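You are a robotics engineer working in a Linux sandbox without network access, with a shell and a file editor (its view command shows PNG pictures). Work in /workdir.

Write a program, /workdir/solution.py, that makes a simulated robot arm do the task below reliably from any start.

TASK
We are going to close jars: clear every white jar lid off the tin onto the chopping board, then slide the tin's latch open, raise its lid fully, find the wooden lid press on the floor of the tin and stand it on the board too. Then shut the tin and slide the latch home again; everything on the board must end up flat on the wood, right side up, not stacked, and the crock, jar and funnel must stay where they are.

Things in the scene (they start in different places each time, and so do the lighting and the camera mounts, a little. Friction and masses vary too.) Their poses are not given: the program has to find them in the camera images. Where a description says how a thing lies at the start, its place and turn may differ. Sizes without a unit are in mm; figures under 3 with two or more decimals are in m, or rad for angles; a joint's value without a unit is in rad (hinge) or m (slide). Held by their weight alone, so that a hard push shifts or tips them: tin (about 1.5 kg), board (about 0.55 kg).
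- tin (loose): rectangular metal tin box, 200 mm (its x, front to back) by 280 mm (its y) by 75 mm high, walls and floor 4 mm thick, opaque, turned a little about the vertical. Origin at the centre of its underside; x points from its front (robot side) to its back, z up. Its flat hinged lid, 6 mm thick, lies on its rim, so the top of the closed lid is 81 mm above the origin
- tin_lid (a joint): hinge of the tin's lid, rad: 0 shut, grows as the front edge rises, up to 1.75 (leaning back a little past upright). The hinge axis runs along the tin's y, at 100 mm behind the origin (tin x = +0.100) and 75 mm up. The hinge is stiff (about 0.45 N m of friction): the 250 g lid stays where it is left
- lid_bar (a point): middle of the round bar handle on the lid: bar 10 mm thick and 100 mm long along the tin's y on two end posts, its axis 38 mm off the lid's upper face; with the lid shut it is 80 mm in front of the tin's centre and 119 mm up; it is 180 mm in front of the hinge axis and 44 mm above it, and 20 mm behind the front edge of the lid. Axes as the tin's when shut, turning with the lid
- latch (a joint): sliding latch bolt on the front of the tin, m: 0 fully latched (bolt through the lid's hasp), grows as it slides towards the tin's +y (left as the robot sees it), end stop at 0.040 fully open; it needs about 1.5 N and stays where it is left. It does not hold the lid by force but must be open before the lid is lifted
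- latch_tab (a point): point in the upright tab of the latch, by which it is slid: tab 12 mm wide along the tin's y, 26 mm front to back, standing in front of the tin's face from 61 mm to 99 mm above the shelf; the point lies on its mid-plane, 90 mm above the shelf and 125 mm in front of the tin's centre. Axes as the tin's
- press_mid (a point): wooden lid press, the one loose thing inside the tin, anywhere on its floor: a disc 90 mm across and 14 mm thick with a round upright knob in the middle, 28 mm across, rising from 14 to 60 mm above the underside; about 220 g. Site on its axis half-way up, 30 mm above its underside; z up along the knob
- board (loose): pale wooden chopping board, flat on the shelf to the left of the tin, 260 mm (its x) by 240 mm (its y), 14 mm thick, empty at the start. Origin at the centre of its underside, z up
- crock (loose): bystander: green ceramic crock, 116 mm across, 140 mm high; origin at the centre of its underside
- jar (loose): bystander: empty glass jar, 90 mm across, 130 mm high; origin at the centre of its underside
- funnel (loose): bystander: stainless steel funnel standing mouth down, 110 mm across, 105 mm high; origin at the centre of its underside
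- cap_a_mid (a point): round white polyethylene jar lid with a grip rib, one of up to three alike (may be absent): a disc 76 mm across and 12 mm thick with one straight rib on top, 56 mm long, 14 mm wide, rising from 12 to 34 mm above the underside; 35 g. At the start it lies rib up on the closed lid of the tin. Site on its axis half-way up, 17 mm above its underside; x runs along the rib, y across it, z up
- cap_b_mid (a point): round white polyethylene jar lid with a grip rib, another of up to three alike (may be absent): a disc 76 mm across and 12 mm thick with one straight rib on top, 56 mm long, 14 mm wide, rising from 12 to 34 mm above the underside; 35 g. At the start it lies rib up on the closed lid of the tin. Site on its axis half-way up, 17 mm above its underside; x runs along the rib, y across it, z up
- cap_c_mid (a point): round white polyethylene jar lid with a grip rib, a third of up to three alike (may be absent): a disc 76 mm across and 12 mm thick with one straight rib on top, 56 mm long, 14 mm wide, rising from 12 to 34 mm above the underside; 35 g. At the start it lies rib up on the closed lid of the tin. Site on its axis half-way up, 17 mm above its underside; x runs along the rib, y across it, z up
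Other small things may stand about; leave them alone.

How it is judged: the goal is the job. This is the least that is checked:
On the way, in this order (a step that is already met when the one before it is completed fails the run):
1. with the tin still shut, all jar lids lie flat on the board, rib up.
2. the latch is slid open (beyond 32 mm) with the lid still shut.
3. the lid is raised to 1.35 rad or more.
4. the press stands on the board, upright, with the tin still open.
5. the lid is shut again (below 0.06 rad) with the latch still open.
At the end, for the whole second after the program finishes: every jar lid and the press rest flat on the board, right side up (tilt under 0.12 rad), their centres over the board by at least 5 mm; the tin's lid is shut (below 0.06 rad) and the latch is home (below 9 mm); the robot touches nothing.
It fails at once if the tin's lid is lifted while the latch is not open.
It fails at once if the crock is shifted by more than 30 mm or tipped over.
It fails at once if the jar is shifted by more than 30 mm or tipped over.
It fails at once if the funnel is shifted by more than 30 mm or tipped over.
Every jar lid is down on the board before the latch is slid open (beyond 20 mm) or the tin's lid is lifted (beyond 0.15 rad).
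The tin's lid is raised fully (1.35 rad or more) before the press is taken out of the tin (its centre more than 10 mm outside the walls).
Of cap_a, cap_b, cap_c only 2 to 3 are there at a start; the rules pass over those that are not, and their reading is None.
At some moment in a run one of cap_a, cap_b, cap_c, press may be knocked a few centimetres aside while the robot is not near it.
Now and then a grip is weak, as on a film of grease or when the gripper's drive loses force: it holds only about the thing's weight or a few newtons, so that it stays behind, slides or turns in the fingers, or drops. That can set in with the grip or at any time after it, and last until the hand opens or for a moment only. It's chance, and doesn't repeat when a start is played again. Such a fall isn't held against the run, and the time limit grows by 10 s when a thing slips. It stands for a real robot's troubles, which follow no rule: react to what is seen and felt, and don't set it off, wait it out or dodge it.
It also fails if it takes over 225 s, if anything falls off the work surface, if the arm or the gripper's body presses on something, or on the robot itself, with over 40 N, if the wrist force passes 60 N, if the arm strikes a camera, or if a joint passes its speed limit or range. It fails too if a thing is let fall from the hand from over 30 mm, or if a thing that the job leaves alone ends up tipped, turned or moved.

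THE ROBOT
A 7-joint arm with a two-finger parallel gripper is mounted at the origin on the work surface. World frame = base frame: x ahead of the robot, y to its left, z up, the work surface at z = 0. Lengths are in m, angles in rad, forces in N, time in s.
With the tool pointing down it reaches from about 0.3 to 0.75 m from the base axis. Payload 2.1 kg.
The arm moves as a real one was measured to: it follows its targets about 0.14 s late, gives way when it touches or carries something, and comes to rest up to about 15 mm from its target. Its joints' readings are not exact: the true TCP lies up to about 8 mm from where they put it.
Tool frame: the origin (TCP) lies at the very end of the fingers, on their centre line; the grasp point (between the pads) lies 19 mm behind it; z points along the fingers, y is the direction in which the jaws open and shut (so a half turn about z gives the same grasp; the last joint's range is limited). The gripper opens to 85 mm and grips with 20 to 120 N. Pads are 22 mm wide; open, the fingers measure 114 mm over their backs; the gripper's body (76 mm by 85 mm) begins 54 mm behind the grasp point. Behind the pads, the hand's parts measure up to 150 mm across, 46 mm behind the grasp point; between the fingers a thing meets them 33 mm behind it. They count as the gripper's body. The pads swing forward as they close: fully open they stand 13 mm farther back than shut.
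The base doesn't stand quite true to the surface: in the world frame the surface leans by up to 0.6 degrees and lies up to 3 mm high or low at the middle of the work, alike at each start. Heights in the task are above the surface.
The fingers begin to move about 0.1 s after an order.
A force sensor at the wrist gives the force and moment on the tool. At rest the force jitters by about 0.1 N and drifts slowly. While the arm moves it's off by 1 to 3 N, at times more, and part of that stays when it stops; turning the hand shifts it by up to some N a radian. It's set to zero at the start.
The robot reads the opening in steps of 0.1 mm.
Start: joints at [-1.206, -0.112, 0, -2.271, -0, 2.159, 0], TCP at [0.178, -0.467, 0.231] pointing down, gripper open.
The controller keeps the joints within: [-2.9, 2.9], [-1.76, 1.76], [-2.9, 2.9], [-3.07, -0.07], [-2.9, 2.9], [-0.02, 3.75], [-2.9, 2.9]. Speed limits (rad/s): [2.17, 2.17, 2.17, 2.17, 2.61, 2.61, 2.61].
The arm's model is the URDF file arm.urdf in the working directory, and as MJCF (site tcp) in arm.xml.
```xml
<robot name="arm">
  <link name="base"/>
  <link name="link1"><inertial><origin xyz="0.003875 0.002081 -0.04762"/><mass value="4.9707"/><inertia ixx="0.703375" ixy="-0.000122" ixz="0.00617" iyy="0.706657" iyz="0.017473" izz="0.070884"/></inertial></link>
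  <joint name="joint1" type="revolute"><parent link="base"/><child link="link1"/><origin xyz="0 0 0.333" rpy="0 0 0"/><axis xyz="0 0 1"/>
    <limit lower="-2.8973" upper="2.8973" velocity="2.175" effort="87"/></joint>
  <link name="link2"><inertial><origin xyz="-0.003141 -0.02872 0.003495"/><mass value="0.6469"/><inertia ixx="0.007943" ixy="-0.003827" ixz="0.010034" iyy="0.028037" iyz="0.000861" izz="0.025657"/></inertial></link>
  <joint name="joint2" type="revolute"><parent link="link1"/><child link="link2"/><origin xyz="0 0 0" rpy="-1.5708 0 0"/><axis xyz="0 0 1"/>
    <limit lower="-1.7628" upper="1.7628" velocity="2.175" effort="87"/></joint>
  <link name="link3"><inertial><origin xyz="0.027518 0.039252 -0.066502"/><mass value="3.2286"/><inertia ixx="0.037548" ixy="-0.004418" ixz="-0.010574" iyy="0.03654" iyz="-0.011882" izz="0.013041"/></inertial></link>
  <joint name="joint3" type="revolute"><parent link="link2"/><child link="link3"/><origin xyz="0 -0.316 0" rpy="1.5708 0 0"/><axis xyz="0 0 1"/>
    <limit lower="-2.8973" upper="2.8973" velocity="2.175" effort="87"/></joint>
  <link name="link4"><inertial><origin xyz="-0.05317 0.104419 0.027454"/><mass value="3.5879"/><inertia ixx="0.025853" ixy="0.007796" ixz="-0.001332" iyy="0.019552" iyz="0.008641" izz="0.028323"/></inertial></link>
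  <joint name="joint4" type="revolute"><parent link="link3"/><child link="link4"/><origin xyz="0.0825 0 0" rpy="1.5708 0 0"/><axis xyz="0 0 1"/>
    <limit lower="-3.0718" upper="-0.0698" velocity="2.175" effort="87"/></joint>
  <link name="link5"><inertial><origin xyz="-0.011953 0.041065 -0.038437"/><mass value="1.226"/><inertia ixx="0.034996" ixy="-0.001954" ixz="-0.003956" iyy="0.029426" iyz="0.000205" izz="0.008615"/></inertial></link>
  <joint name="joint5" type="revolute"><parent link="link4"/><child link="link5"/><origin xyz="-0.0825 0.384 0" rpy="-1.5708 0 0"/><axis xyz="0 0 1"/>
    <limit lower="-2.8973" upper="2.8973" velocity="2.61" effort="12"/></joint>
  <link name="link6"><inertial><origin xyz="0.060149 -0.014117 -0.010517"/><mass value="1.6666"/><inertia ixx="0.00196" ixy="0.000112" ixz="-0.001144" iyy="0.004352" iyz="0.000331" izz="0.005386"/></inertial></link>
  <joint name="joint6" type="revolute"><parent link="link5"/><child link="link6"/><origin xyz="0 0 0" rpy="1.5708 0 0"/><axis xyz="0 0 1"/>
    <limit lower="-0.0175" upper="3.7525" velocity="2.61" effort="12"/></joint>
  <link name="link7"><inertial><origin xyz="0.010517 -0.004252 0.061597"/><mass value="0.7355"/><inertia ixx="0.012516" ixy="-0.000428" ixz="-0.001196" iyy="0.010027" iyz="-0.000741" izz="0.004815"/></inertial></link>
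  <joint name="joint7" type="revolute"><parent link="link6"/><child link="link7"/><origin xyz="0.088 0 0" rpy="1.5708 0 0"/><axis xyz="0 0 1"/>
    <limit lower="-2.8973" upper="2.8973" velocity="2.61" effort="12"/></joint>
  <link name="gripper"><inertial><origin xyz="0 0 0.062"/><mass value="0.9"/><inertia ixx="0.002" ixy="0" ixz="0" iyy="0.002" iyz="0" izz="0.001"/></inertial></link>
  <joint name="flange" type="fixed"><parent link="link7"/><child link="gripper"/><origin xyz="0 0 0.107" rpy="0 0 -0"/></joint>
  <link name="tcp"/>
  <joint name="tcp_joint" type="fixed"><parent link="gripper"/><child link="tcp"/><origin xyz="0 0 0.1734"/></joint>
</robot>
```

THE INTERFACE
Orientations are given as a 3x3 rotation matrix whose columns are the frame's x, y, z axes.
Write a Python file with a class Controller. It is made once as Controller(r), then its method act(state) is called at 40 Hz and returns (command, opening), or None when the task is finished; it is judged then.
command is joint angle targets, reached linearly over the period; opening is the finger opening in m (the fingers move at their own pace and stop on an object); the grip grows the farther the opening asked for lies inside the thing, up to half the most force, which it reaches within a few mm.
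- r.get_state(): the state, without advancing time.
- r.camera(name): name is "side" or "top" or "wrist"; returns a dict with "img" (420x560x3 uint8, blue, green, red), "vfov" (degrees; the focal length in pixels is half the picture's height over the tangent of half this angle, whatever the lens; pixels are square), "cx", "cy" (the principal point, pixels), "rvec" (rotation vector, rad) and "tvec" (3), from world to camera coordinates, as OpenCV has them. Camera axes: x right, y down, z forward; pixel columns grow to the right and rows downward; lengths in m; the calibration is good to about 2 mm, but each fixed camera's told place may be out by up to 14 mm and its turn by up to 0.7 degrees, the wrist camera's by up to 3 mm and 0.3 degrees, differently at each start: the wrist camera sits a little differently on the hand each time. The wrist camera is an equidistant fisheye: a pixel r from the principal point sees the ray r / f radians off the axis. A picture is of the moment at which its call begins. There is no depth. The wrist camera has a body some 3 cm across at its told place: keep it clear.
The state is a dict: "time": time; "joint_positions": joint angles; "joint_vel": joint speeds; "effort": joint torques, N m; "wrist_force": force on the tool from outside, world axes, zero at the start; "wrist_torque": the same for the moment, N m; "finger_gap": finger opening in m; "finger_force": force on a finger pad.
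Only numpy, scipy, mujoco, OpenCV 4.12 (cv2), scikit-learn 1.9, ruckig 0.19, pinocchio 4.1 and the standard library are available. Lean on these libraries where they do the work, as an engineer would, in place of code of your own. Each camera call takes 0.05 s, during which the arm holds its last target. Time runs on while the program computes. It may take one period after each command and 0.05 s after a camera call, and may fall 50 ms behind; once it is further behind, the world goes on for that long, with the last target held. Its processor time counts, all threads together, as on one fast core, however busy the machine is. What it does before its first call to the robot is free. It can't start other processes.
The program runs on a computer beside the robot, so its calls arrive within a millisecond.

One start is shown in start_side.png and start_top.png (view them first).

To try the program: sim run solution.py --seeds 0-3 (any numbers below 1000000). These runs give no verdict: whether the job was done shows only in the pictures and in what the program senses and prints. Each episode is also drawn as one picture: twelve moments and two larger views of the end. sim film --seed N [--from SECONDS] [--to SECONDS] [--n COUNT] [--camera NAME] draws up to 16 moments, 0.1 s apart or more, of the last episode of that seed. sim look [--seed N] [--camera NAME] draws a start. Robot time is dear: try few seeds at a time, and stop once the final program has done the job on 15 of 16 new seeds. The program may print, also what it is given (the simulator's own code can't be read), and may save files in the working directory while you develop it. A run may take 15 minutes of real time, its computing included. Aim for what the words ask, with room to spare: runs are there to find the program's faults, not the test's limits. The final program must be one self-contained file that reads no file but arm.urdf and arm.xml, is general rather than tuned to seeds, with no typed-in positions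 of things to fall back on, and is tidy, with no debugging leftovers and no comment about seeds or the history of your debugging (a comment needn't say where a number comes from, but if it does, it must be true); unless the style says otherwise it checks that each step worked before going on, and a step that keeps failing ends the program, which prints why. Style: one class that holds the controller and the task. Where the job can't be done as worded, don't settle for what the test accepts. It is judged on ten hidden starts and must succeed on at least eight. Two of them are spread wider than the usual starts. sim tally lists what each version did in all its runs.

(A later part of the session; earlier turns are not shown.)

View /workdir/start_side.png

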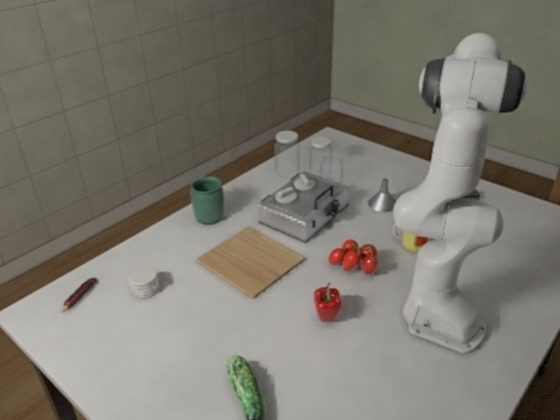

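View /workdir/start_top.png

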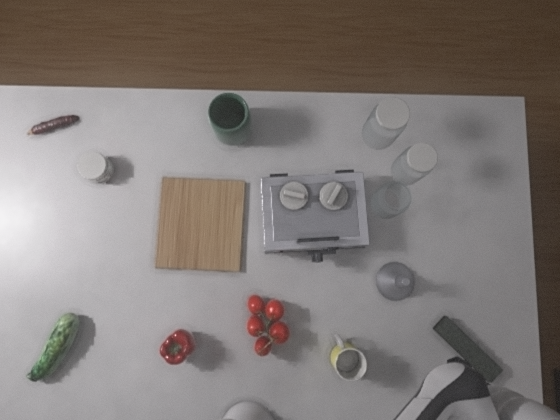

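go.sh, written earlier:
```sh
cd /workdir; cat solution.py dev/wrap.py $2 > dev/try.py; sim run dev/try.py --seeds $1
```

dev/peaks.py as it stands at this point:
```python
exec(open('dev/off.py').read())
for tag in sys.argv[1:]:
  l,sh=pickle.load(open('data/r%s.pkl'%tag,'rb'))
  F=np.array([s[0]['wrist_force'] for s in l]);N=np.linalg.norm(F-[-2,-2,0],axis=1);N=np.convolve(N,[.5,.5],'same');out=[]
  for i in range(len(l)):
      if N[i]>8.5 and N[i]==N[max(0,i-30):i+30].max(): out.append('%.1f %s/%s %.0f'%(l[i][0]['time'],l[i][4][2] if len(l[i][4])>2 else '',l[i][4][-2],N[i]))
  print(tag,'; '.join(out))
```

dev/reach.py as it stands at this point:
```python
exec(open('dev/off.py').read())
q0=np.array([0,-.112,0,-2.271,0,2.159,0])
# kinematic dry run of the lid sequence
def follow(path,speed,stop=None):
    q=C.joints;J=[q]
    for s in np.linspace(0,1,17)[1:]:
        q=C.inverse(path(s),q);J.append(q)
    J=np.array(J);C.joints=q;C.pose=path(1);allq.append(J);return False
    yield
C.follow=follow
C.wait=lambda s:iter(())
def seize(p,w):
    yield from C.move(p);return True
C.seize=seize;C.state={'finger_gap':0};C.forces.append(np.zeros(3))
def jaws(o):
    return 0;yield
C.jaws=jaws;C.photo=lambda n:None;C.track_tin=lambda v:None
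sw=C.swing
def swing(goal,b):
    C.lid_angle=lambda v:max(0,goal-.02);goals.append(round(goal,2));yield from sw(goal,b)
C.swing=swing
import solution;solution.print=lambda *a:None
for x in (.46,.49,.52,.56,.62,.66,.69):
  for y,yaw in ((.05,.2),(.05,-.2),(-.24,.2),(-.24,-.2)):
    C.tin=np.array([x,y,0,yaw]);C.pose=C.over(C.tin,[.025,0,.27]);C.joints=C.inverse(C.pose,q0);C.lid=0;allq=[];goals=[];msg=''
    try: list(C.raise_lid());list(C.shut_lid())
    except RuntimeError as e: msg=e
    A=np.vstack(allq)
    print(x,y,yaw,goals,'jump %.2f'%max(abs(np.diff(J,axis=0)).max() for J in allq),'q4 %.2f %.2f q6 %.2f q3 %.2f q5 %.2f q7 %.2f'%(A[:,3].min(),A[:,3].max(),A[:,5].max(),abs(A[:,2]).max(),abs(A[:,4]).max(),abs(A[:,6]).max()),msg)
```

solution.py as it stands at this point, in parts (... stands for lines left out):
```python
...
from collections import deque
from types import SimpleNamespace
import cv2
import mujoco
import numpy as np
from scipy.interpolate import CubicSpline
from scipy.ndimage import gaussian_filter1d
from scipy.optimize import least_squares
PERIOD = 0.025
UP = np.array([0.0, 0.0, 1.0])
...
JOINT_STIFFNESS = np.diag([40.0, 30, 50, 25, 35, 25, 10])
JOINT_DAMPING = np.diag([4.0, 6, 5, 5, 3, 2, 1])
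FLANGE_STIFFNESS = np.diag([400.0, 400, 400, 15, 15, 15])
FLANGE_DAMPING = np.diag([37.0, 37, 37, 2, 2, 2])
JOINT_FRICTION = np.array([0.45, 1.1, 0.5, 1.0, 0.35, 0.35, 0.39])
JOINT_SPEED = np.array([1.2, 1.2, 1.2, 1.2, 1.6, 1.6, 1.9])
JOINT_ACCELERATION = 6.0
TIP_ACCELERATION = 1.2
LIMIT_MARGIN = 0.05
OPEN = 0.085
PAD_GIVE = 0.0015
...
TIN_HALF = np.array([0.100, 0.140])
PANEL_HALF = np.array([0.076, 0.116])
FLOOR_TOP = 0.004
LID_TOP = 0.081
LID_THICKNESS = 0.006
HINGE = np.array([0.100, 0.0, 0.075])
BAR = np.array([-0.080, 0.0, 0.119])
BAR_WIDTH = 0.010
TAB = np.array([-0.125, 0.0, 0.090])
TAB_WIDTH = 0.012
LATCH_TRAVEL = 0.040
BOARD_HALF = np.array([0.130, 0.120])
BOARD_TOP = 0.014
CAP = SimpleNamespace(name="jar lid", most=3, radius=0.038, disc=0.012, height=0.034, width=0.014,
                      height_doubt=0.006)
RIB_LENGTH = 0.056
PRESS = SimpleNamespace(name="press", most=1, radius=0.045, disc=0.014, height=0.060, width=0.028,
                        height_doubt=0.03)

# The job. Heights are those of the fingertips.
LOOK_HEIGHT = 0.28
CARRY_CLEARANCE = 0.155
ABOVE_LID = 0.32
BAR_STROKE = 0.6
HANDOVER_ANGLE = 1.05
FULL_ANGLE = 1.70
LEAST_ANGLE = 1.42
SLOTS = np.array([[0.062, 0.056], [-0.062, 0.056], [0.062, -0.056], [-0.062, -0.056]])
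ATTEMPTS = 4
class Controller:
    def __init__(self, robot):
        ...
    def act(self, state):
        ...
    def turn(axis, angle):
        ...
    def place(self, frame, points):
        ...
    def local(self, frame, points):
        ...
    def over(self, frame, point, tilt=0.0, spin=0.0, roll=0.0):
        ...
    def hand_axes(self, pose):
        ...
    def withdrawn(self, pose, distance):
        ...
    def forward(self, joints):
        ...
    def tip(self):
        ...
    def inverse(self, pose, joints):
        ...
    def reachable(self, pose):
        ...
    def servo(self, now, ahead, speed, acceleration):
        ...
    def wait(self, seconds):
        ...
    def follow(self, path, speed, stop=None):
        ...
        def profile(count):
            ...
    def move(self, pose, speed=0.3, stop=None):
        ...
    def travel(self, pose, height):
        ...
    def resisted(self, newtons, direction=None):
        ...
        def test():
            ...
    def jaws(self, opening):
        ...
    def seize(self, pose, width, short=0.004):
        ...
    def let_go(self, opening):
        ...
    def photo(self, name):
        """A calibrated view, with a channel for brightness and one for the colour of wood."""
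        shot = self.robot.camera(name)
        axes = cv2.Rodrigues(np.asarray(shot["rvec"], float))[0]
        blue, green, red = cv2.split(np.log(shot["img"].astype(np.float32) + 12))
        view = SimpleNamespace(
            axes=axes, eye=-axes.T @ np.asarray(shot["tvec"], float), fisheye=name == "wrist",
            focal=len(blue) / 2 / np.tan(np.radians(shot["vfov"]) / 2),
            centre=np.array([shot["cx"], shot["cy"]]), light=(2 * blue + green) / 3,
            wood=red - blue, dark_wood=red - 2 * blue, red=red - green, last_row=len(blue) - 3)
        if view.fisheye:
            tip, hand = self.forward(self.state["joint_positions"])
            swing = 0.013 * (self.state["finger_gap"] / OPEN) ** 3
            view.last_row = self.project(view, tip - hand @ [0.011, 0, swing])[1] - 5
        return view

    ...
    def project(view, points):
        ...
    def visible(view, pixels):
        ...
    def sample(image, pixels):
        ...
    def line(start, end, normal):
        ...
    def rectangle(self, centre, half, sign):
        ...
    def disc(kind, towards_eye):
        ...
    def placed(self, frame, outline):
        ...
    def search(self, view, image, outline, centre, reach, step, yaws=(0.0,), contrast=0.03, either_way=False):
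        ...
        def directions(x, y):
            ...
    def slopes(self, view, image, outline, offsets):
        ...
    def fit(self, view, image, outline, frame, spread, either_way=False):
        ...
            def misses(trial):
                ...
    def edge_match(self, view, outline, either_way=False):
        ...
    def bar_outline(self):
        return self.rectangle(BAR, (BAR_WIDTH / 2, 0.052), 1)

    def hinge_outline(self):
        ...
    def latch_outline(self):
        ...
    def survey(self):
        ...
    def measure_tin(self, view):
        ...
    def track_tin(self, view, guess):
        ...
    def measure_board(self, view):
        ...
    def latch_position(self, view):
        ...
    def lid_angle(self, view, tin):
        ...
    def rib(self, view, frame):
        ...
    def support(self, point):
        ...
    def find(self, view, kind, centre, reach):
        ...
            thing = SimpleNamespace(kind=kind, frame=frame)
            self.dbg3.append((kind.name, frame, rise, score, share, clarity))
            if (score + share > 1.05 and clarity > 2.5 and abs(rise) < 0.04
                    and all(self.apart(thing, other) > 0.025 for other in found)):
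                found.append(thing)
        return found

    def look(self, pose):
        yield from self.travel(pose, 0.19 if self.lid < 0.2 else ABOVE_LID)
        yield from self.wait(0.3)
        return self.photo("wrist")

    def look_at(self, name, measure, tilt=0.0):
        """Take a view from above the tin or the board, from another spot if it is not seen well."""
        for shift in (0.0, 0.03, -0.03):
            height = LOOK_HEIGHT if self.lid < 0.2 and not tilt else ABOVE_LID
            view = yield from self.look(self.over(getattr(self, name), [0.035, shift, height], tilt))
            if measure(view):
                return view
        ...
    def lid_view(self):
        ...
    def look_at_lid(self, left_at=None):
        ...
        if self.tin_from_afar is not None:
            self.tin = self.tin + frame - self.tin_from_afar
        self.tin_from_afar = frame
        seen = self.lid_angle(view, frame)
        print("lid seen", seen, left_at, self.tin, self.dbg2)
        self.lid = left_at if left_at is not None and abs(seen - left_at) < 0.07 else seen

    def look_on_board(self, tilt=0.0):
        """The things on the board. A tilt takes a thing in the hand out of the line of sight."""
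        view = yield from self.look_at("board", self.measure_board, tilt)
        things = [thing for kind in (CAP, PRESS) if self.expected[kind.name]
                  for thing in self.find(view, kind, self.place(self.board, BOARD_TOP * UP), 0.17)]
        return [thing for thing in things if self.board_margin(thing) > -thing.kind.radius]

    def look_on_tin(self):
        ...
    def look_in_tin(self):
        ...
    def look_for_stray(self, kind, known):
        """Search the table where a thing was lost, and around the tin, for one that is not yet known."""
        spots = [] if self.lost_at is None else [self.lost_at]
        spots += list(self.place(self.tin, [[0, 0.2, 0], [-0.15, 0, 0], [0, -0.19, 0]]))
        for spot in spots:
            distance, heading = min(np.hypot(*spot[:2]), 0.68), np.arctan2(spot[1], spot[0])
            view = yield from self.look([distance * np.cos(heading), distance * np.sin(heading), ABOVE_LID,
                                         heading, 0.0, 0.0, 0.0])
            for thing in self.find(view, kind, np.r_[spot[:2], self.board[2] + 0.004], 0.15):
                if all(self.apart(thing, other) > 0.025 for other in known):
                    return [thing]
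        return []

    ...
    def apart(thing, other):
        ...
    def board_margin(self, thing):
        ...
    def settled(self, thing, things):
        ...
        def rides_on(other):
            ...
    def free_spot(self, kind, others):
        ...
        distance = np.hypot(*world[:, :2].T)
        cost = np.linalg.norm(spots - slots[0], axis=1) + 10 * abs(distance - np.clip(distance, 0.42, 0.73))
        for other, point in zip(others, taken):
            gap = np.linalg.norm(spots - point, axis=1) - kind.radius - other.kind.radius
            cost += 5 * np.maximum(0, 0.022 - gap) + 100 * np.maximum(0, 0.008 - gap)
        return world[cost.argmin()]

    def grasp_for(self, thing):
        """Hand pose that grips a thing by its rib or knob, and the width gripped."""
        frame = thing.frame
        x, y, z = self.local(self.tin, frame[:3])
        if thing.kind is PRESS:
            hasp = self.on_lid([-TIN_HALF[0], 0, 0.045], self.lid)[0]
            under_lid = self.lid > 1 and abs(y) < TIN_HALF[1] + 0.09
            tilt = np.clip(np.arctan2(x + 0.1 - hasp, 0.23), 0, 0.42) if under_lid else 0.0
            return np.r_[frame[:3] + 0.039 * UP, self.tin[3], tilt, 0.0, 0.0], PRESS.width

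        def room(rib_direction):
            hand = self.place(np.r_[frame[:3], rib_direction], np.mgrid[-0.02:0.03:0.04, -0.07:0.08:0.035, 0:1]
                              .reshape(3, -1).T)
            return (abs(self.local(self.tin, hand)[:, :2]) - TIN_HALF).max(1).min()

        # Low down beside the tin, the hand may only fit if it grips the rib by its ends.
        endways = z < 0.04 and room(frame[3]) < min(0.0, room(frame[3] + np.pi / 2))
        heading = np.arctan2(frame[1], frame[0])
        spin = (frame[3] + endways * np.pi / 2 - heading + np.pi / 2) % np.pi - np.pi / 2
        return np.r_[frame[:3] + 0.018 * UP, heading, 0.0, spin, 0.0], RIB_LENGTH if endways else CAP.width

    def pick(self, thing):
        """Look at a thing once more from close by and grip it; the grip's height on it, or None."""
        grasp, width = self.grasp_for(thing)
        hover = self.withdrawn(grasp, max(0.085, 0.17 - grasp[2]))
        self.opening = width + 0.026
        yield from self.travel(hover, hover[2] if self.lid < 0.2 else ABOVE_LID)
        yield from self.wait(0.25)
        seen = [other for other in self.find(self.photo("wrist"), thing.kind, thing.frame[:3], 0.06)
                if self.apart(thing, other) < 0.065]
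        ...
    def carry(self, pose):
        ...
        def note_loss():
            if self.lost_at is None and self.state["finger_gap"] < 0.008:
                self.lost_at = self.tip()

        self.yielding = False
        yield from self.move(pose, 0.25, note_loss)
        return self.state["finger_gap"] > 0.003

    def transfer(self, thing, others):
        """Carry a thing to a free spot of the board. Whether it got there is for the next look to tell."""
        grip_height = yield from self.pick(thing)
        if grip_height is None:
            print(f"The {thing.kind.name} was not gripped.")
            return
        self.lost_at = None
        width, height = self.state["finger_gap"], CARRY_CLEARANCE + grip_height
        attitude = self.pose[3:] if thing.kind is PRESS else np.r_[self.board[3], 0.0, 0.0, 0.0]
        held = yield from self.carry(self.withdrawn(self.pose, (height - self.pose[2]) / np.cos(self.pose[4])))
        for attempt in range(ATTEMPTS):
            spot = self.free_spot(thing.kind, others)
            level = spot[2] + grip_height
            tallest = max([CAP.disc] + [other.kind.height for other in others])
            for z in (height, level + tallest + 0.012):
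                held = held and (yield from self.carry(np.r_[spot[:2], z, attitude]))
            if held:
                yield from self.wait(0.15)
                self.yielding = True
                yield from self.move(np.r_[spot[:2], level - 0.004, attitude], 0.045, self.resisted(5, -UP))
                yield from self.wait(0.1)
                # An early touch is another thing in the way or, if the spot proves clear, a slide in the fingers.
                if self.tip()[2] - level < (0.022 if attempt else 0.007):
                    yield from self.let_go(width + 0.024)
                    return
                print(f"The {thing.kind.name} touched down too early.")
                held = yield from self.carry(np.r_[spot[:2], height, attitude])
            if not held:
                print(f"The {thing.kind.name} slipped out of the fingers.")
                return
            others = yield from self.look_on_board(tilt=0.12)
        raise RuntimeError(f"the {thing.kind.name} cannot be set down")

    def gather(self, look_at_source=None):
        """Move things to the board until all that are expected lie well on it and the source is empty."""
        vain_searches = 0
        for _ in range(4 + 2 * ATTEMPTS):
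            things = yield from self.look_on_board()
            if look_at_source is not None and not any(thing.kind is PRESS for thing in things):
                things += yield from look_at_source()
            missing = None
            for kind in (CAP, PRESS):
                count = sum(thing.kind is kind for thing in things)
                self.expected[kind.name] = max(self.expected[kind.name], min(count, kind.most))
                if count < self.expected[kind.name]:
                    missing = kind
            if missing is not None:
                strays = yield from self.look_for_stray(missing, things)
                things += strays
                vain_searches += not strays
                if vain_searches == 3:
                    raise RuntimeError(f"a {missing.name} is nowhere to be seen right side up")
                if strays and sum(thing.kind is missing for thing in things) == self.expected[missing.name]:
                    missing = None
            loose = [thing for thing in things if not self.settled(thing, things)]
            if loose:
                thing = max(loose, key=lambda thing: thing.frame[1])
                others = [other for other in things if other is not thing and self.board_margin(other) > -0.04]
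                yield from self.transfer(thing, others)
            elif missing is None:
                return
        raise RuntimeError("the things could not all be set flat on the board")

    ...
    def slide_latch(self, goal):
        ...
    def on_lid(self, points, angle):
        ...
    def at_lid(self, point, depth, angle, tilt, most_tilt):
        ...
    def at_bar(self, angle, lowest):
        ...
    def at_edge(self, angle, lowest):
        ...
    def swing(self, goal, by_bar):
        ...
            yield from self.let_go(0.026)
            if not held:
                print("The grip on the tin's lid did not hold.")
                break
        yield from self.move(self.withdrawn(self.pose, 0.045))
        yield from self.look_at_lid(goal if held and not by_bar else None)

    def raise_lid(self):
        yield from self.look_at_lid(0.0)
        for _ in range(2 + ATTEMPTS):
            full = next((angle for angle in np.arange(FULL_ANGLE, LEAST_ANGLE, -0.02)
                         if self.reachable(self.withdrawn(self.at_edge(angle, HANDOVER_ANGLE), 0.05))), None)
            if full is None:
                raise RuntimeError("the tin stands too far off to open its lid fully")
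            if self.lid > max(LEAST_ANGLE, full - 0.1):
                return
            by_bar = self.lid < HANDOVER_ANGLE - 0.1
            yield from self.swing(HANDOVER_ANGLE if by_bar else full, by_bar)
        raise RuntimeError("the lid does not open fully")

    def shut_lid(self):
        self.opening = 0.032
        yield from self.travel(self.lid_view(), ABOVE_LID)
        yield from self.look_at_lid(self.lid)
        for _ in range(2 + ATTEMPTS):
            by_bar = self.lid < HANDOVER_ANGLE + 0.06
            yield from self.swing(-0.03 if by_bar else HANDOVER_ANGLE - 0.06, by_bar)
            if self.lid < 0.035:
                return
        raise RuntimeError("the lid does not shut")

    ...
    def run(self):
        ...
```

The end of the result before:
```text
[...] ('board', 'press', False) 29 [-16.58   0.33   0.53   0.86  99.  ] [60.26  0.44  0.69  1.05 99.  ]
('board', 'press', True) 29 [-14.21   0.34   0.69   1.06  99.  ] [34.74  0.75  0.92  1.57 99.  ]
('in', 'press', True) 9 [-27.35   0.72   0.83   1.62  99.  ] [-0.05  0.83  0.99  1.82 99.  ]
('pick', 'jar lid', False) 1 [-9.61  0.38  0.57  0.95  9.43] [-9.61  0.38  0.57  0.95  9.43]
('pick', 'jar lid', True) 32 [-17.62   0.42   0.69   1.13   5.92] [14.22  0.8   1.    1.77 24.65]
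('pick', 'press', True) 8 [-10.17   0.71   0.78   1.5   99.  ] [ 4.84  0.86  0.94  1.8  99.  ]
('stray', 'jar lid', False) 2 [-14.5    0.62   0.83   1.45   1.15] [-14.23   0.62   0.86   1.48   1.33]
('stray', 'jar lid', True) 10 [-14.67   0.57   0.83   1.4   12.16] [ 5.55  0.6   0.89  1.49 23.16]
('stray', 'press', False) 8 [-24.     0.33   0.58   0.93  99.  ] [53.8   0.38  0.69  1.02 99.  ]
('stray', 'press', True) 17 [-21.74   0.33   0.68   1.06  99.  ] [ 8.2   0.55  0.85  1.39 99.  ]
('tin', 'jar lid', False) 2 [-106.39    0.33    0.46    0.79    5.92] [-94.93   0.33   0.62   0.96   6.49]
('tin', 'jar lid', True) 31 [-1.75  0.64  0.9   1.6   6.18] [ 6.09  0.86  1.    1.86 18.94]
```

```bash
cd /workdir; cat > dev/t14.py <<'E'
exec(open('dev/off.py').read())
ims=[]
for tag in '5721_529 8623_a34 4454_87e 7640_f09 3242_0a8 4605_34e 6652_5c8'.split():
  l,sh=pickle.load(open('data/r%s.pkl'%tag,'rb'));c=[c for c in sh if 'look_on_board' in c['who']][-1];v=view(c)
  cr=lambda a:cv2.resize(a[30:170,160:300],None,fx=1.7,fy=1.7,interpolation=cv2.INTER_CUBIC)
  n=lambda a:cv2.cvtColor(cv2.normalize(cr(a),None,0,255,cv2.NORM_MINMAX).astype(np.uint8),cv2.COLOR_GRAY2BGR)
  b,g,r=cv2.split(np.log(v.img.astype(np.float32)+12))
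  ims.append(np.vstack([cr(v.img),n(v.dark_wood),n(v.wood),n(v.red),n(2*r-2.6*g)]))
sheet(ims,7)
E
python3 dev/t14.py
```

View /workdir/m.png

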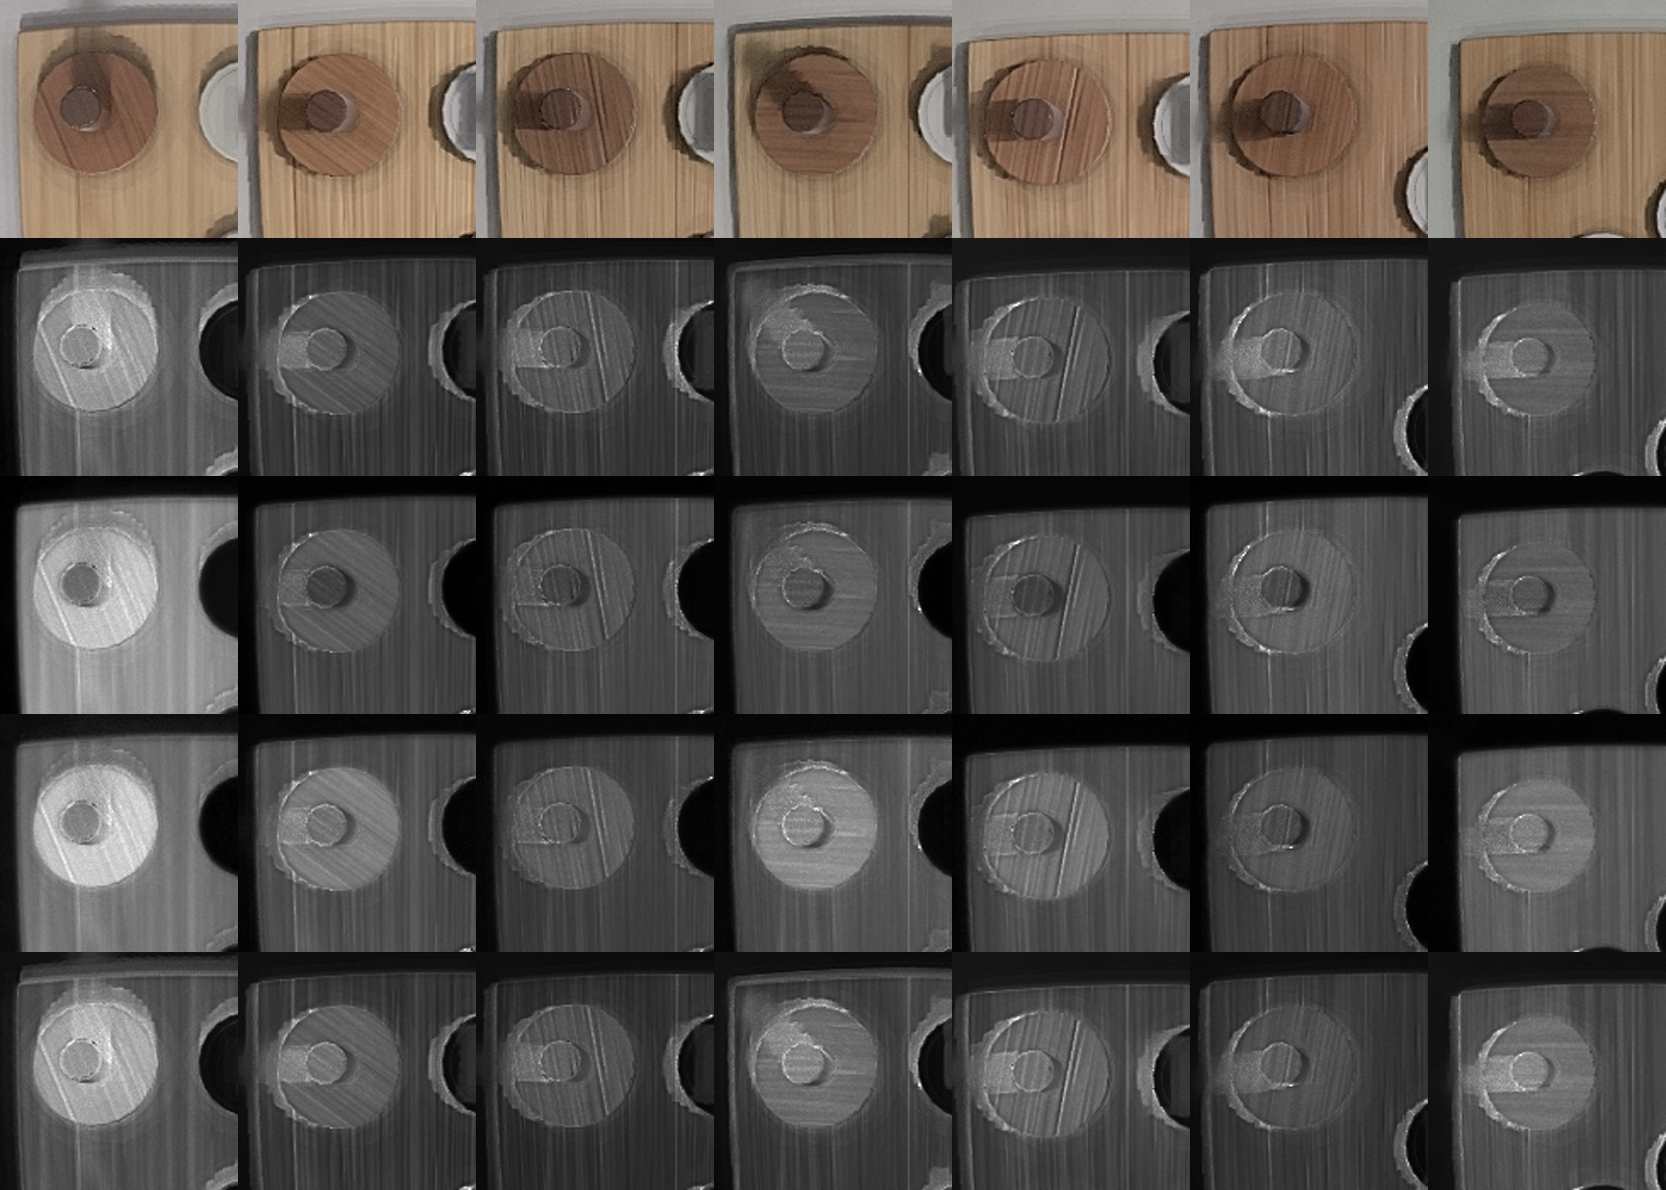

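```bash
cd /workdir; python3 - <<'E'
exec(open('dev/ed.py').read())
cut("    def find(","    def look(",'''    def identify(self, view, kind, frame):
        """Check a disc's colour and its rib or knob. The way the rib runs, or None if it is no such thing."""
        ring = self.disc(kind, UP)
        face = self.project(view, self.placed(frame, np.vstack([0.5 * ring, 0.75 * ring]))[:, 0])
        palest, brownest = np.percentile(self.sample(view.brown, face), [10, 90])
        if kind is CAP:
            direction, clarity = self.rib(view, frame)
            self.dbg4 = clarity
            return direction if brownest < 0.2 and clarity > 2.5 else None
        knob = self.project(view, self.placed(frame, 0.15 * ring)[:, 0] + (PRESS.height - 0.002) * UP)
        darker = np.percentile(self.sample(view.light, face), 75) - np.median(self.sample(view.light, knob))
        self.dbg4 = darker
        return 0.0 if palest > 0.15 and np.percentile(self.sample(view.red, face), 90) < 0.55 and darker > 0.05 else None

    def find(self, view, kind, centre, reach):
        """The things of a kind that stand right side up, about level with `centre` and within reach of it."""
        # A jar lid may be lighter or darker than the tin; the press is redder and darker than what it stands on.
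        either_way = kind is CAP
        for image in (view.light,) if kind is CAP else (3 * view.red, view.brown - view.light):
            found = []
            for start, score in self.search(view, image, self.disc(kind, view.eye - centre), centre, reach, 0.002,
                                            either_way=either_way):
                if score < kind.least_score or len(found) == kind.most:
                    break
                outline = self.disc(kind, view.eye - start[:3])
                frame, share = self.fit(view, image, outline, start, [0.01] * 4, either_way)
                if share < 0.85:
                    tipped, tipped_share = self.fit(view, image, outline, np.r_[frame, 0, 0],
                                                    [0.01] * 4 + [0.2] * 2, either_way)
                    if tipped_share > share + 0.05 and np.linalg.norm(tipped[4:]) > 0.15:
                        frame, share = tipped[:4], tipped_share
                # The apparent size gives the height only roughly, so that of the support is preferred.
                rise = self.support(frame[:3]) - frame[2]
                if abs(rise) < kind.height_doubt:
                    frame[:3] += (view.eye - frame[:3]) * rise / (view.eye[2] - frame[2])
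                direction = self.identify(view, kind, frame)
                thing = SimpleNamespace(kind=kind, frame=frame)
                if direction is not None: self.dbg3.append((kind.name, frame, rise, score, share, self.dbg4))
                if (direction is not None and score + share > 1.05 and abs(rise) < 0.04
                        and all(self.apart(thing, other) > 0.025 for other in found)):
                    frame[3] = direction
                    found.append(thing)
            if found:
                break
        return found

''')
rep("dark_wood=red - 2 * blue, ","");s=s.replace("view.wood","view.brown").replace("wood=red - blue","brown=red - blue")
rep("height_doubt=0.006)","height_doubt=0.006, least_score=0.33)");rep("height_doubt=0.03)","height_doubt=0.025, least_score=0.4)")
save()
E
python3 dev/t13.py 5721_529 8623_a34 4454_87e 7640_f09 3242_0a8 4605_34e 6652_5c8 4605_903 4454_47d| cut -c1-330
```

```text
5721_529 board: tin:jj pick:j board:j tin:j pick:j board:jj tin: board:jj in:p pick:j board:jj in:p pick:p board:jjp board:jjp
8623_a34 board: tin:jj pick:j board: tin:jj pick:j board:j tin:j pick:j board:jj tin: board:jj in:p pick:p board:jjp board:jjp
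4454_87e board: tin:jj pick:j board:j tin:j pick:j board:jj tin: board:jj in:p pick:p board:jjp board:jjp
7640_f09 board: tin:jj pick:j board:j tin:j pick:j board:jj tin: board:jj in:p pick:p board:jjp board:jjp
3242_0a8 board: tin:jjj pick:j board:j tin:jj pick:j board:jj tin:j pick:j board:jjj tin: board:jjj in:p pick:p board:jjjp board:jjjp
   note 4605_34e 85.2417 board False ('press', array([0.4091, 0.4518, 0.016 , 0.    ]), np.float64(-0.00369398649527089), np.float32(0.4056825), np.float64(0.5972222222222222), np.float32(0.06590557))
   note 4605_34e 85.2417 board False ('press', array([0.4094, 0.4512, 0.016 , 0.    ]), np.float64(-0.007164637441168461), np.float32(0.40874988), np.float64(0.5694444444444444), np.float32(0.058062553))
4605_34e board: tin:jj pick:j board:j tin:j pick:j board:j tin:j pick:j board:jj tin: stray:j pick:j board:j board:jj tin: board:jj in:p pick:p board:jjp pick:p board:jjp board:jjp
   note 6652_5c8 81.65 stray False ('press', array([0.4086, 0.2162, 0.0158, 0.0001]), np.float64(0.013633080827240459), np.float32(0.46862054), np.float64(0.5555555555555556), np.float32(0.49636364))
   note 6652_5c8 81.65 stray False ('press', array([ 0.4311,  0.2445,  0.0583, -0.    ]), np.float64(-0.04256281462003282), np.float32(0.4421826), np.float64(0.8472222222222222), np.float32(0.32097626))
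   note 6652_5c8 92.7833 stray True ('press', array([0.4106, 0.219 , 0.0158, 0.    ]), np.float64(-0.007267514065076166), np.float32(0.48590636), np.float64(0.5972222222222222), np.float32(0.32757473))
   note 6652_5c8 102.85 stray True ('press', array([0.4099, 0.2198, 0.016 , 0.    ]), np.float64(-0.004522689896592616), np.float32(0.46678847), np.float64(0.625), np.float32(0.32787752))
   note 6652_5c8 112.8917 stray True ('press', array([0.4092, 0.2147, 0.0158, 0.    ]), np.float64(0.003272988542742371), np.float32(0.469427), np.float64(0.625), np.float32(0.5065479))
   note 6652_5c8 126.2917 stray True ('press', array([0.4097, 0.2141, 0.0159, 0.    ]), np.float64(0.0037616221733574144), np.float32(0.50984806), np.float64(0.6388888888888888), np.float32(0.49554825))
   note 6652_5c8 139.775 stray False ('press', array([0.4096, 0.2168, 0.0161, 0.    ]), np.float64(0.010416527239791744), np.float32(0.4698389), np.float64(0.5277777777777778), np.float32(0.37603474))
   note 6652_5c8 139.775 stray False ('press', array([ 0.4305,  0.2444,  0.0613, -0.0001]), np.float64(-0.04520428671094071), np.float32(0.43785232), np.float64(0.8611111111111112), np.float32(0.34297276))
   note 6652_5c8 150.9417 stray True ('press', array([0.4096, 0.2148, 0.0159, 0.    ]), np.float64(0.0009667184942127784), np.float32(0.49744678), np.float64(0.625), np.float32(0.50474644))
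   note 6652_5c8 164.9667 stray True ('press', array([0.4093, 0.2158, 0.0161, 0.    ]), np.float64(0.0024676401710776886), np.float32(0.48259354), np.float64(0.5833333333333334), np.float32(0.44869137))
   note 6652_5c8 178.225 stray True ('press', array([0.4104, 0.2199, 0.016 , 0.    ]), np.float64(-0.014410997670686355), np.float32(0.46768892), np.float64(0.625), np.float32(0.31717968))
   note 6652_5c8 192.3583 stray True ('press', array([0.4099, 0.2183, 0.0161, 0.    ]), np.float64(0.0017767131862538362), np.float32(0.48742607), np.float64(0.6666666666666666), np.float32(0.3184042))
6652_5c8 board: tin:jj pick:j board:j tin:j pick:j board:jj tin: board:jj in:p pick:j board:jj in:p pick:p board:jjp in: stray: stray: stray: pick: board:jjp in: stray:p stray: stray: stray: board:jjp in: stray:p stray: stray: stray: board:jjp in: stray:p stray: stray: pick: board:jjp in: stray:p stray: stray: pick: board:jjp in
4605_903 board: tin:jj pick:j board: tin:jj pick:j board: tin:jj pick:j board:j tin:j pick:j board:jj tin: board:jj in:p pick:p board:jjp
4454_47d board: tin:jj pick:j board:j tin:j pick:j board:jj tin: board:jj in:p pick:p board:jj board:jjp
('board', 'jar lid', True) 111 [-10.56   0.54   0.83   1.4    8.31] [ 9.11  0.88  1.    1.88 19.42]
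('board', 'press', False) 2 [-7.16  0.41  0.57  0.98  0.06] [-3.69  0.41  0.6   1.    0.07]
('board', 'press', True) 25 [-21.07   0.52   0.75   1.32   0.12] [3.05 0.77 1.   1.74 0.39]
('in', 'press', True) 11 [-11.99   0.81   0.89   1.7    0.11] [4.45 0.86 1.   1.86 0.35]
('pick', 'jar lid', True) 26 [-2.17  0.58  0.82  1.45  7.51] [ 2.25  0.8   1.    1.77 24.62]
('pick', 'press', True) 10 [-5.31  0.8   0.82  1.62  0.12] [3.23 0.88 1.   1.88 0.35]
('stray', 'jar lid', True) 1 [ 5.55  0.6   0.89  1.49 11.82] [ 5.55  0.6   0.89  1.49 11.82]
('stray', 'press', False) 6 [-45.2    0.4    0.46   0.86   0.07] [13.71  0.47  0.86  1.3   0.5 ]
('stray', 'press', True) 8 [-14.41   0.47   0.58   1.07   0.32] [3.76 0.51 0.67 1.15 0.51]
('tin', 'jar lid', True) 37 [-1.75  0.64  0.9   1.6   6.18] [ 6.09  0.86  1.    1.86 18.76]
```

```bash
cd /workdir; python3 - <<'E'
exec(open('dev/ed.py').read())
cut("    def grasp_for","    def pick(",'''    def grasp_for(self, thing):
        """Hand pose that grips a thing by its rib or knob, and the width gripped."""
        frame = thing.frame
        x, y, z = self.local(self.tin, frame[:3])
        if thing.kind is PRESS:
            # Turn the jaws away from a side wall, and lean the hand away from the open lid.
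            swivel = np.sign(y) * np.interp(abs(y), [0.07, 0.085], [0, 0.7]) * (abs(y) < TIN_HALF[1])
            hasp = self.on_lid([-TIN_HALF[0], 0, 0.045], self.lid)[0]
            under_lid = self.lid > 1 and abs(y) < TIN_HALF[1] + 0.09
            tilt = np.clip(np.arctan2(x + 0.1 - hasp, 0.23) / np.cos(swivel), 0, 0.42) * under_lid
            return np.r_[frame[:3] + 0.039 * UP, self.tin[3] + swivel, tilt, 0.0, 0.0], PRESS.width

        def room(direction, width):
            """Clearance of the hand from the bar, for a jar lid on the tin, or else from the tin."""
            centre, half, back = (BAR[:2], BAR_HALF, width / 2 + 0.028) if z > 0.06 else (0, TIN_HALF, 0.07)
            hand = [[along, across, 0] for along in (-0.016, 0.016) for across in np.linspace(-back, back, 15)]
            hand = self.local(self.tin, self.place(np.r_[frame[:3], direction], hand))
            return (abs(hand[:, :2] - centre) - half).max(1).min()

        endways = room(frame[3], CAP.width) < min(0.0, room(frame[3] + np.pi / 2, RIB_LENGTH))
        heading = np.arctan2(frame[1], frame[0])
        spin = (frame[3] + endways * np.pi / 2 - heading + np.pi / 2) % np.pi - np.pi / 2
        return np.r_[frame[:3] + 0.018 * UP, heading, 0.0, spin, 0.0], RIB_LENGTH if endways else CAP.width

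''')
rep("BAR_WIDTH = 0.010\n","BAR_WIDTH = 0.010\nBAR_HALF = np.array([BAR_WIDTH / 2, 0.053])\n")
rep("self.rectangle(BAR, (BAR_WIDTH / 2, 0.052), 1)","self.rectangle(BAR, BAR_HALF, 1)")
rep('''        attitude = self.pose[3:] if thing.kind is PRESS else np.r_[self.board[3], 0.0, 0.0, 0.0]
        held = yield''','''        attitude = np.r_[np.arctan2(self.board[1], self.board[0]), self.pose[4], 0.0, 0.0]
        yield from self.draw_from_under_bar()
        held = yield''')
rep('''    def transfer(''','''    def draw_from_under_bar(self):
        """Take a gripped jar lid backwards if its disc would catch under the bar and lift the tin's lid."""
        x, y, z = self.local(self.tin, self.pose[:3])
        beside = max(0.0, abs(y) - BAR_HALF[1])
        clear = BAR[0] + np.sqrt(max(0.0, (CAP.radius + BAR_WIDTH) ** 2 - beside**2))
        if z > LID_TOP and BAR[0] < x < clear:
            for point in ([x + 0.003, y, z + 0.013], [clear + 0.002, y, z + 0.013]):
                yield from self.carry(np.r_[self.place(self.tin, point), self.pose[3:]])

    def transfer(''')
rep('''            if look_at_source is not None and not any(thing.kind is PRESS for thing in things):
                things += yield from look_at_source()
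''','''            if look_at_source is not None:
                waiting = yield from look_at_source()
                if any(thing.kind is PRESS for thing in waiting):
                    things = [thing for thing in things if thing.kind is CAP]
                things += waiting
''')
rep("darker > 0.05","darker > 0")
rep("score + share > 1.05","score + share > 1.08")
rep("least_score=0.4)","least_score=0.42)")
cut("    def raise_lid","    def shut_lid",'''    def raise_lid(self):
        """Raise the lid to near its end stop, or as far as the arm reaches."""
        yield from self.look_at_lid(0.0)
        for _ in range(2 + ATTEMPTS):
            full = next((angle for angle in np.arange(FULL_ANGLE, LEAST_ANGLE, -0.02)
                         if self.reachable(self.withdrawn(self.at_edge(angle, HANDOVER_ANGLE), 0.05))), None)
            if full is None:
                raise RuntimeError("the tin stands too far off to open its lid fully")
            by_bar = self.lid < HANDOVER_ANGLE - 0.1
            yield from self.swing(HANDOVER_ANGLE if by_bar else full, by_bar)
            if self.lid > max(LEAST_ANGLE, full - 0.1):
                return
        raise RuntimeError("the lid does not open fully")

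''')
save()
E
cat > dev/reach2.py <<'E'
exec(open('dev/off.py').read())
q0=np.array([0,-.112,0,-2.271,0,2.159,0])
def follow(path,speed,stop=None):
    q=C.joints;J=[q]
    for s in np.linspace(0,1,17)[1:]:
        q=C.inverse(path(s),q);J.append(q)
    J=np.array(J);C.joints=q;C.pose=path(1);allq.append(J);return False
    yield
C.follow=follow;C.wait=lambda s:iter(())
def seize(p,w,s=0):
    yield from C.move(p);return True
C.seize=seize;C.state={'finger_gap':.02};C.forces.append(np.zeros(3))
def jaws(o):
    return 0;yield
C.jaws=jaws;C.photo=lambda n:None;C.tip=lambda:C.pose[:3]
C.find=lambda *a:[th]
for x,y,yaw,lid in ((.5,.05,.2,1.7),(.5,-.22,-.2,1.7),(.5,-.22,.2,1.7),(.57,0,-.2,1.7),(.64,-.2,.2,1.6),(.64,-.2,-.2,1.5),(.67,0,0,1.55),(.67,-.15,0,1.5)):
  for bx,by in ((.42,.34),(.63,.36)):
    C.tin=np.array([x,y,0,yaw]);C.board=np.array([bx,y+by,0,0]);bad=[];allq=[]
    for kind,pts,z in ((PRESS,[(a,b) for a in(-.05,0,.05) for b in(-.09,0,.09)],.004),(CAP,[(a,b) for a in(-.06,.06) for b in(-.1,.1)],.081)):
      for a,b in pts:
       for rib in ((0,) if kind is PRESS else (-1.5,0,1.5)):
        C.lid=lid*(kind is PRESS);C.pose=C.over(C.tin,[.0,0,.3]);C.joints=C.inverse(C.pose,q0)
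        th=SimpleNamespace(kind=kind,frame=np.r_[C.place(C.tin,[a,b,z]),rib])
        try:
            list(C.transfer(th,[]));list(C.look(C.over(C.board,[.035,0,.32])));list(C.look(C.over(C.tin,[.035,0,.28])))
        except RuntimeError as e: bad.append((kind.name,a,b,str(e)[9:55]))
    A=np.vstack(allq)
    print(x,y,yaw,bx,'jump %.2f'%max(abs(np.diff(J,axis=0)).max() for J in allq),'q4 %.2f %.2f q6 %.2f q3 %.2f q5 %.2f q7 %.2f'%(A[:,3].min(),A[:,3].max(),A[:,5].max(),abs(A[:,2]).max(),abs(A[:,4]).max(),abs(A[:,6]).max()),len(bad),bad[:1],bad[-1:])
E
python3 dev/reach2.py
```

```text
0.5 0.05 0.2 0.42 jump 0.11 q4 -2.70 -1.72 q6 3.14 q3 0.41 q5 0.50 q7 1.56 0 [] []
0.5 0.05 0.2 0.63 jump 0.14 q4 -2.58 -1.31 q6 2.98 q3 0.41 q5 0.50 q7 1.56 21 [('press', -0.05, -0.09, '[0.647 0.399 0.32  0.108 0.    0.    0.   ] is')] [('jar lid', 0.06, 0.1, '[0.654 0.41  0.296 0.108 0.    0.    0.   ] is')]
0.5 -0.22 -0.2 0.42 jump 0.48 q4 -2.91 -1.83 q6 3.17 q3 0.35 q5 0.82 q7 1.41 0 [] []
0.5 -0.22 -0.2 0.63 jump 0.14 q4 -2.48 -1.36 q6 3.02 q3 0.35 q5 0.44 q7 1.41 0 [] []
0.5 -0.22 0.2 0.42 jump 0.48 q4 -2.91 -1.73 q6 3.17 q3 0.31 q5 0.82 q7 1.64 0 [] []
0.5 -0.22 0.2 0.63 jump 0.13 q4 -2.58 -1.36 q6 3.02 q3 0.31 q5 0.49 q7 1.64 0 [] []
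0.57 0 -0.2 0.42 jump 0.11 q4 -2.80 -1.73 q6 3.18 q3 0.32 q5 0.40 q7 1.51 0 [] []
0.57 0 -0.2 0.63 jump 0.38 q4 -2.40 -0.44 q6 2.92 q3 0.32 q5 0.40 q7 1.51 3 [('press', 0.05, -0.09, '[ 0.661  0.337  0.32  -0.012  0.     0.     0.')] [('press', 0.05, 0.09, '[ 0.661  0.337  0.32  -0.012  0.     0.     0.')]
0.64 -0.2 0.2 0.42 jump 0.60 q4 -2.99 -0.96 q6 3.43 q3 0.53 q5 0.94 q7 1.55 0 [] []
0.64 -0.2 0.2 0.63 jump 0.15 q4 -2.49 -0.96 q6 3.21 q3 0.37 q5 0.52 q7 1.55 0 [] []
0.64 -0.2 -0.2 0.42 jump 0.62 q4 -2.99 -1.19 q6 3.46 q3 0.63 q5 0.63 q7 1.49 0 [] []
0.64 -0.2 -0.2 0.63 jump 0.10 q4 -2.50 -1.19 q6 3.23 q3 0.36 q5 0.47 q7 1.49 0 [] []
0.67 0 0 0.42 jump 0.12 q4 -2.88 -1.20 q6 3.41 q3 0.33 q5 0.49 q7 1.51 0 [] []
0.67 0 0 0.63 jump 0.41 q4 -2.28 -0.44 q6 3.12 q3 0.33 q5 0.42 q7 1.51 6 [('press', 0, -0.09, '[0.67  0.315 0.32  0.    0.    0.    0.   ] is')] [('press', 0.05, 0.09, '[0.67  0.315 0.32  0.    0.    0.    0.   ] is')]
0.67 -0.15 0 0.42 jump 0.41 q4 -3.00 -0.98 q6 3.46 q3 0.40 q5 0.55 q7 1.57 0 [] []
0.67 -0.15 0 0.63 jump 0.12 q4 -2.46 -0.98 q6 3.21 q3 0.36 q5 0.48 q7 1.57 0 [] []
```

```bash
cd /workdir; python3 - <<'E'
exec(open('dev/ed.py').read())
rep('''    def look(self, pose):
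''','''    def look(self, pose):
        """Take a view from a pose; beyond easy reach the hand stops short and leans out instead."""
        pose = np.array(pose, float)
        excess = max(0.0, np.hypot(*pose[:2]) - 0.7)
        pose[:2] *= 0.7 / (0.7 + excess)
        pose[4] += 2.2 * excess
''')
cut("            distance, heading = min(","            for thing in self.find(view, kind, np.r_",'''            view = yield from self.look(np.r_[spot[:2], ABOVE_LID, np.arctan2(spot[1], spot[0]), 0.0, 0.0, 0.0])
''')
rep('''        attitude = np.r_[np.arctan2(self.board[1], self.board[0]), self.pose[4], 0.0, 0.0]
''','')
rep("width, height = self.state[\"finger_gap\"], CARRY_CLEARANCE + grip_height","width, tilt, height = self.state[\"finger_gap\"], self.pose[4], CARRY_CLEARANCE + grip_height")
rep("np.cos(self.pose[4])","np.cos(tilt)")
rep('''            level = spot[2] + grip_height
''','''            level, attitude = spot[2] + grip_height, [np.arctan2(spot[1], spot[0]), tilt, 0.0, 0.0]
''')
save()
E
python3 dev/reach2.py | cut -c1-150 | grep -v ' 0 \[\]'
cat > dev/shift.py <<'E'

_W=Controller
class Controller(_W):
    done=()
    def transfer(s,thing,others):
        if thing.kind.name in s.done:
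            yield from super().transfer(thing,others);return
        s.done+=(thing.kind.name,)
        h=yield from s.pick(thing)
        z=s.local(s.tin,s.pose[:3])[2]+.003
        if thing.kind is CAP:
            yield from s.carry(np.r_[s.pose[:2],s.pose[2]+.04,s.pose[3:]])
            yield from s.carry(np.r_[s.place(s.tin,[-.03,0,z+.04]),s.tin[3],0,0,0])
            yield from s.carry(np.r_[s.place(s.tin,[-.03,0,z]),s.tin[3],0,0,0])
            yield from s.carry(np.r_[s.place(s.tin,[-.046,0,z]),s.tin[3],0,0,0])
        else:
            yield from s.carry(np.r_[s.place(s.tin,[PX,PY,z]),s.pose[3:]])
        yield from s.let_go(s.state['finger_gap']+.006);yield from s.move(s.withdrawn(s.pose,.07));print('SHIFTED')
E
sed 's/PX/0.048/;s/PY/-0.088/' dev/shift.py > dev/d.py; sh dev/go.sh 8 dev/d.py;  sed 's/PX/-0.049/;s/PY/0.089/' dev/shift.py > dev/d.py; sh dev/go.sh 9 dev/d.py
```

```text
seed 8: ran (100.03 s, 2.18 s of it while the program computed)
  peaks (forces smoothed over 0.04 s; joint_speed as a share of its limit): {'wrist_N': 15.0, 'joint_speed': 0.73}
  printed:
    12.1 SHIFTED
    39.7 latch -0.0004999999999999918 [ 0.6176 -0.0847  0.0026  0.065 ]
    47.9 latch 0.03900000000000004 [ 0.618  -0.0847  0.0023  0.0635]
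    50.0 lid seen -0.019999999999999997 0.0 [ 0.618  -0.0847  0.0023  0.0635] 0.8681818181818182
    60.4 lid seen 1.0300000000000002 None [ 0.6221 -0.0852  0.0023  0.0659] 0.9
    68.3 lid seen 1.6400000000000003 1.6199999999999999 [ 0.6228 -0.0857  0.0023  0.0546] 0.8909090909090909
    78.2 SHIFTED
    98.4 lid seen 1.7200000000000002 1.6199999999999999 [ 0.6281 -0.0883  0.0023  0.0935] 0.9272727272727272
    98.4 Stopped: the pose [ 0.74   0.012  0.31   0.091 -0.12   1.571 -0.056] is out of reach.
    98.4 tag 7719_0b1 tin [ 0.6281 -0.0883  0.0023  0.0935] board [ 0.5734  0.2328  0.0027 -0.0244]
seed 8 drawn, picture: /workdir/pics/film_17_8.png
1 run
seed 9: ran (149.87 s, 2.9 s of it while the program computed)
  peaks (forces smoothed over 0.04 s; joint_speed as a share of its limit): {'wrist_N': 31.87, 'joint_speed': 0.73}
  printed:
    14.0 SHIFTED
    53.6 latch 0.0010000000000000096 [ 0.5407 -0.1481  0.0027  0.0699]
    61.5 latch 0.04050000000000004 [ 0.5407 -0.1481  0.0029  0.0704]
    63.6 lid seen 6.938893903907228e-18 0.0 [ 0.5407 -0.1481  0.0029  0.0704] 0.8636363636363636
    73.5 lid seen 1.0200000000000002 None [ 0.5439 -0.1494  0.0029  0.0727] 0.9045454545454545
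    81.2 lid seen 1.7000000000000004 1.7 [ 0.5445 -0.1501  0.0029  0.0638] 0.9
    90.9 SHIFTED
    99.9 The press slipped out of the fingers.
    118.7 lid seen 1.7000000000000004 1.7 [ 0.5445 -0.15    0.0029  0.0636] 0.8909090909090909
    126.6 lid seen 1.0100000000000002 0.99 [ 0.5445 -0.1501  0.0029  0.0646] 0.8863636363636364
    136.3 lid seen 6.938893903907228e-18 None [ 0.5458 -0.1499  0.0029  0.0661] 0.8727272727272727
    138.5 latch 0.04050000000000004 [ 0.5456 -0.1497  0.003   0.0667]
    146.4 latch 0.0005000000000000091 [ 0.546  -0.1498  0.0028  0.0736]
    148.3 Done.
    148.3 tag 3182_ece tin [ 0.546  -0.1498  0.0028  0.0736] board [0.4588 0.2318 0.004  0.0668]
seed 9 drawn, picture: /workdir/pics/film_18_9.png
1 run
```

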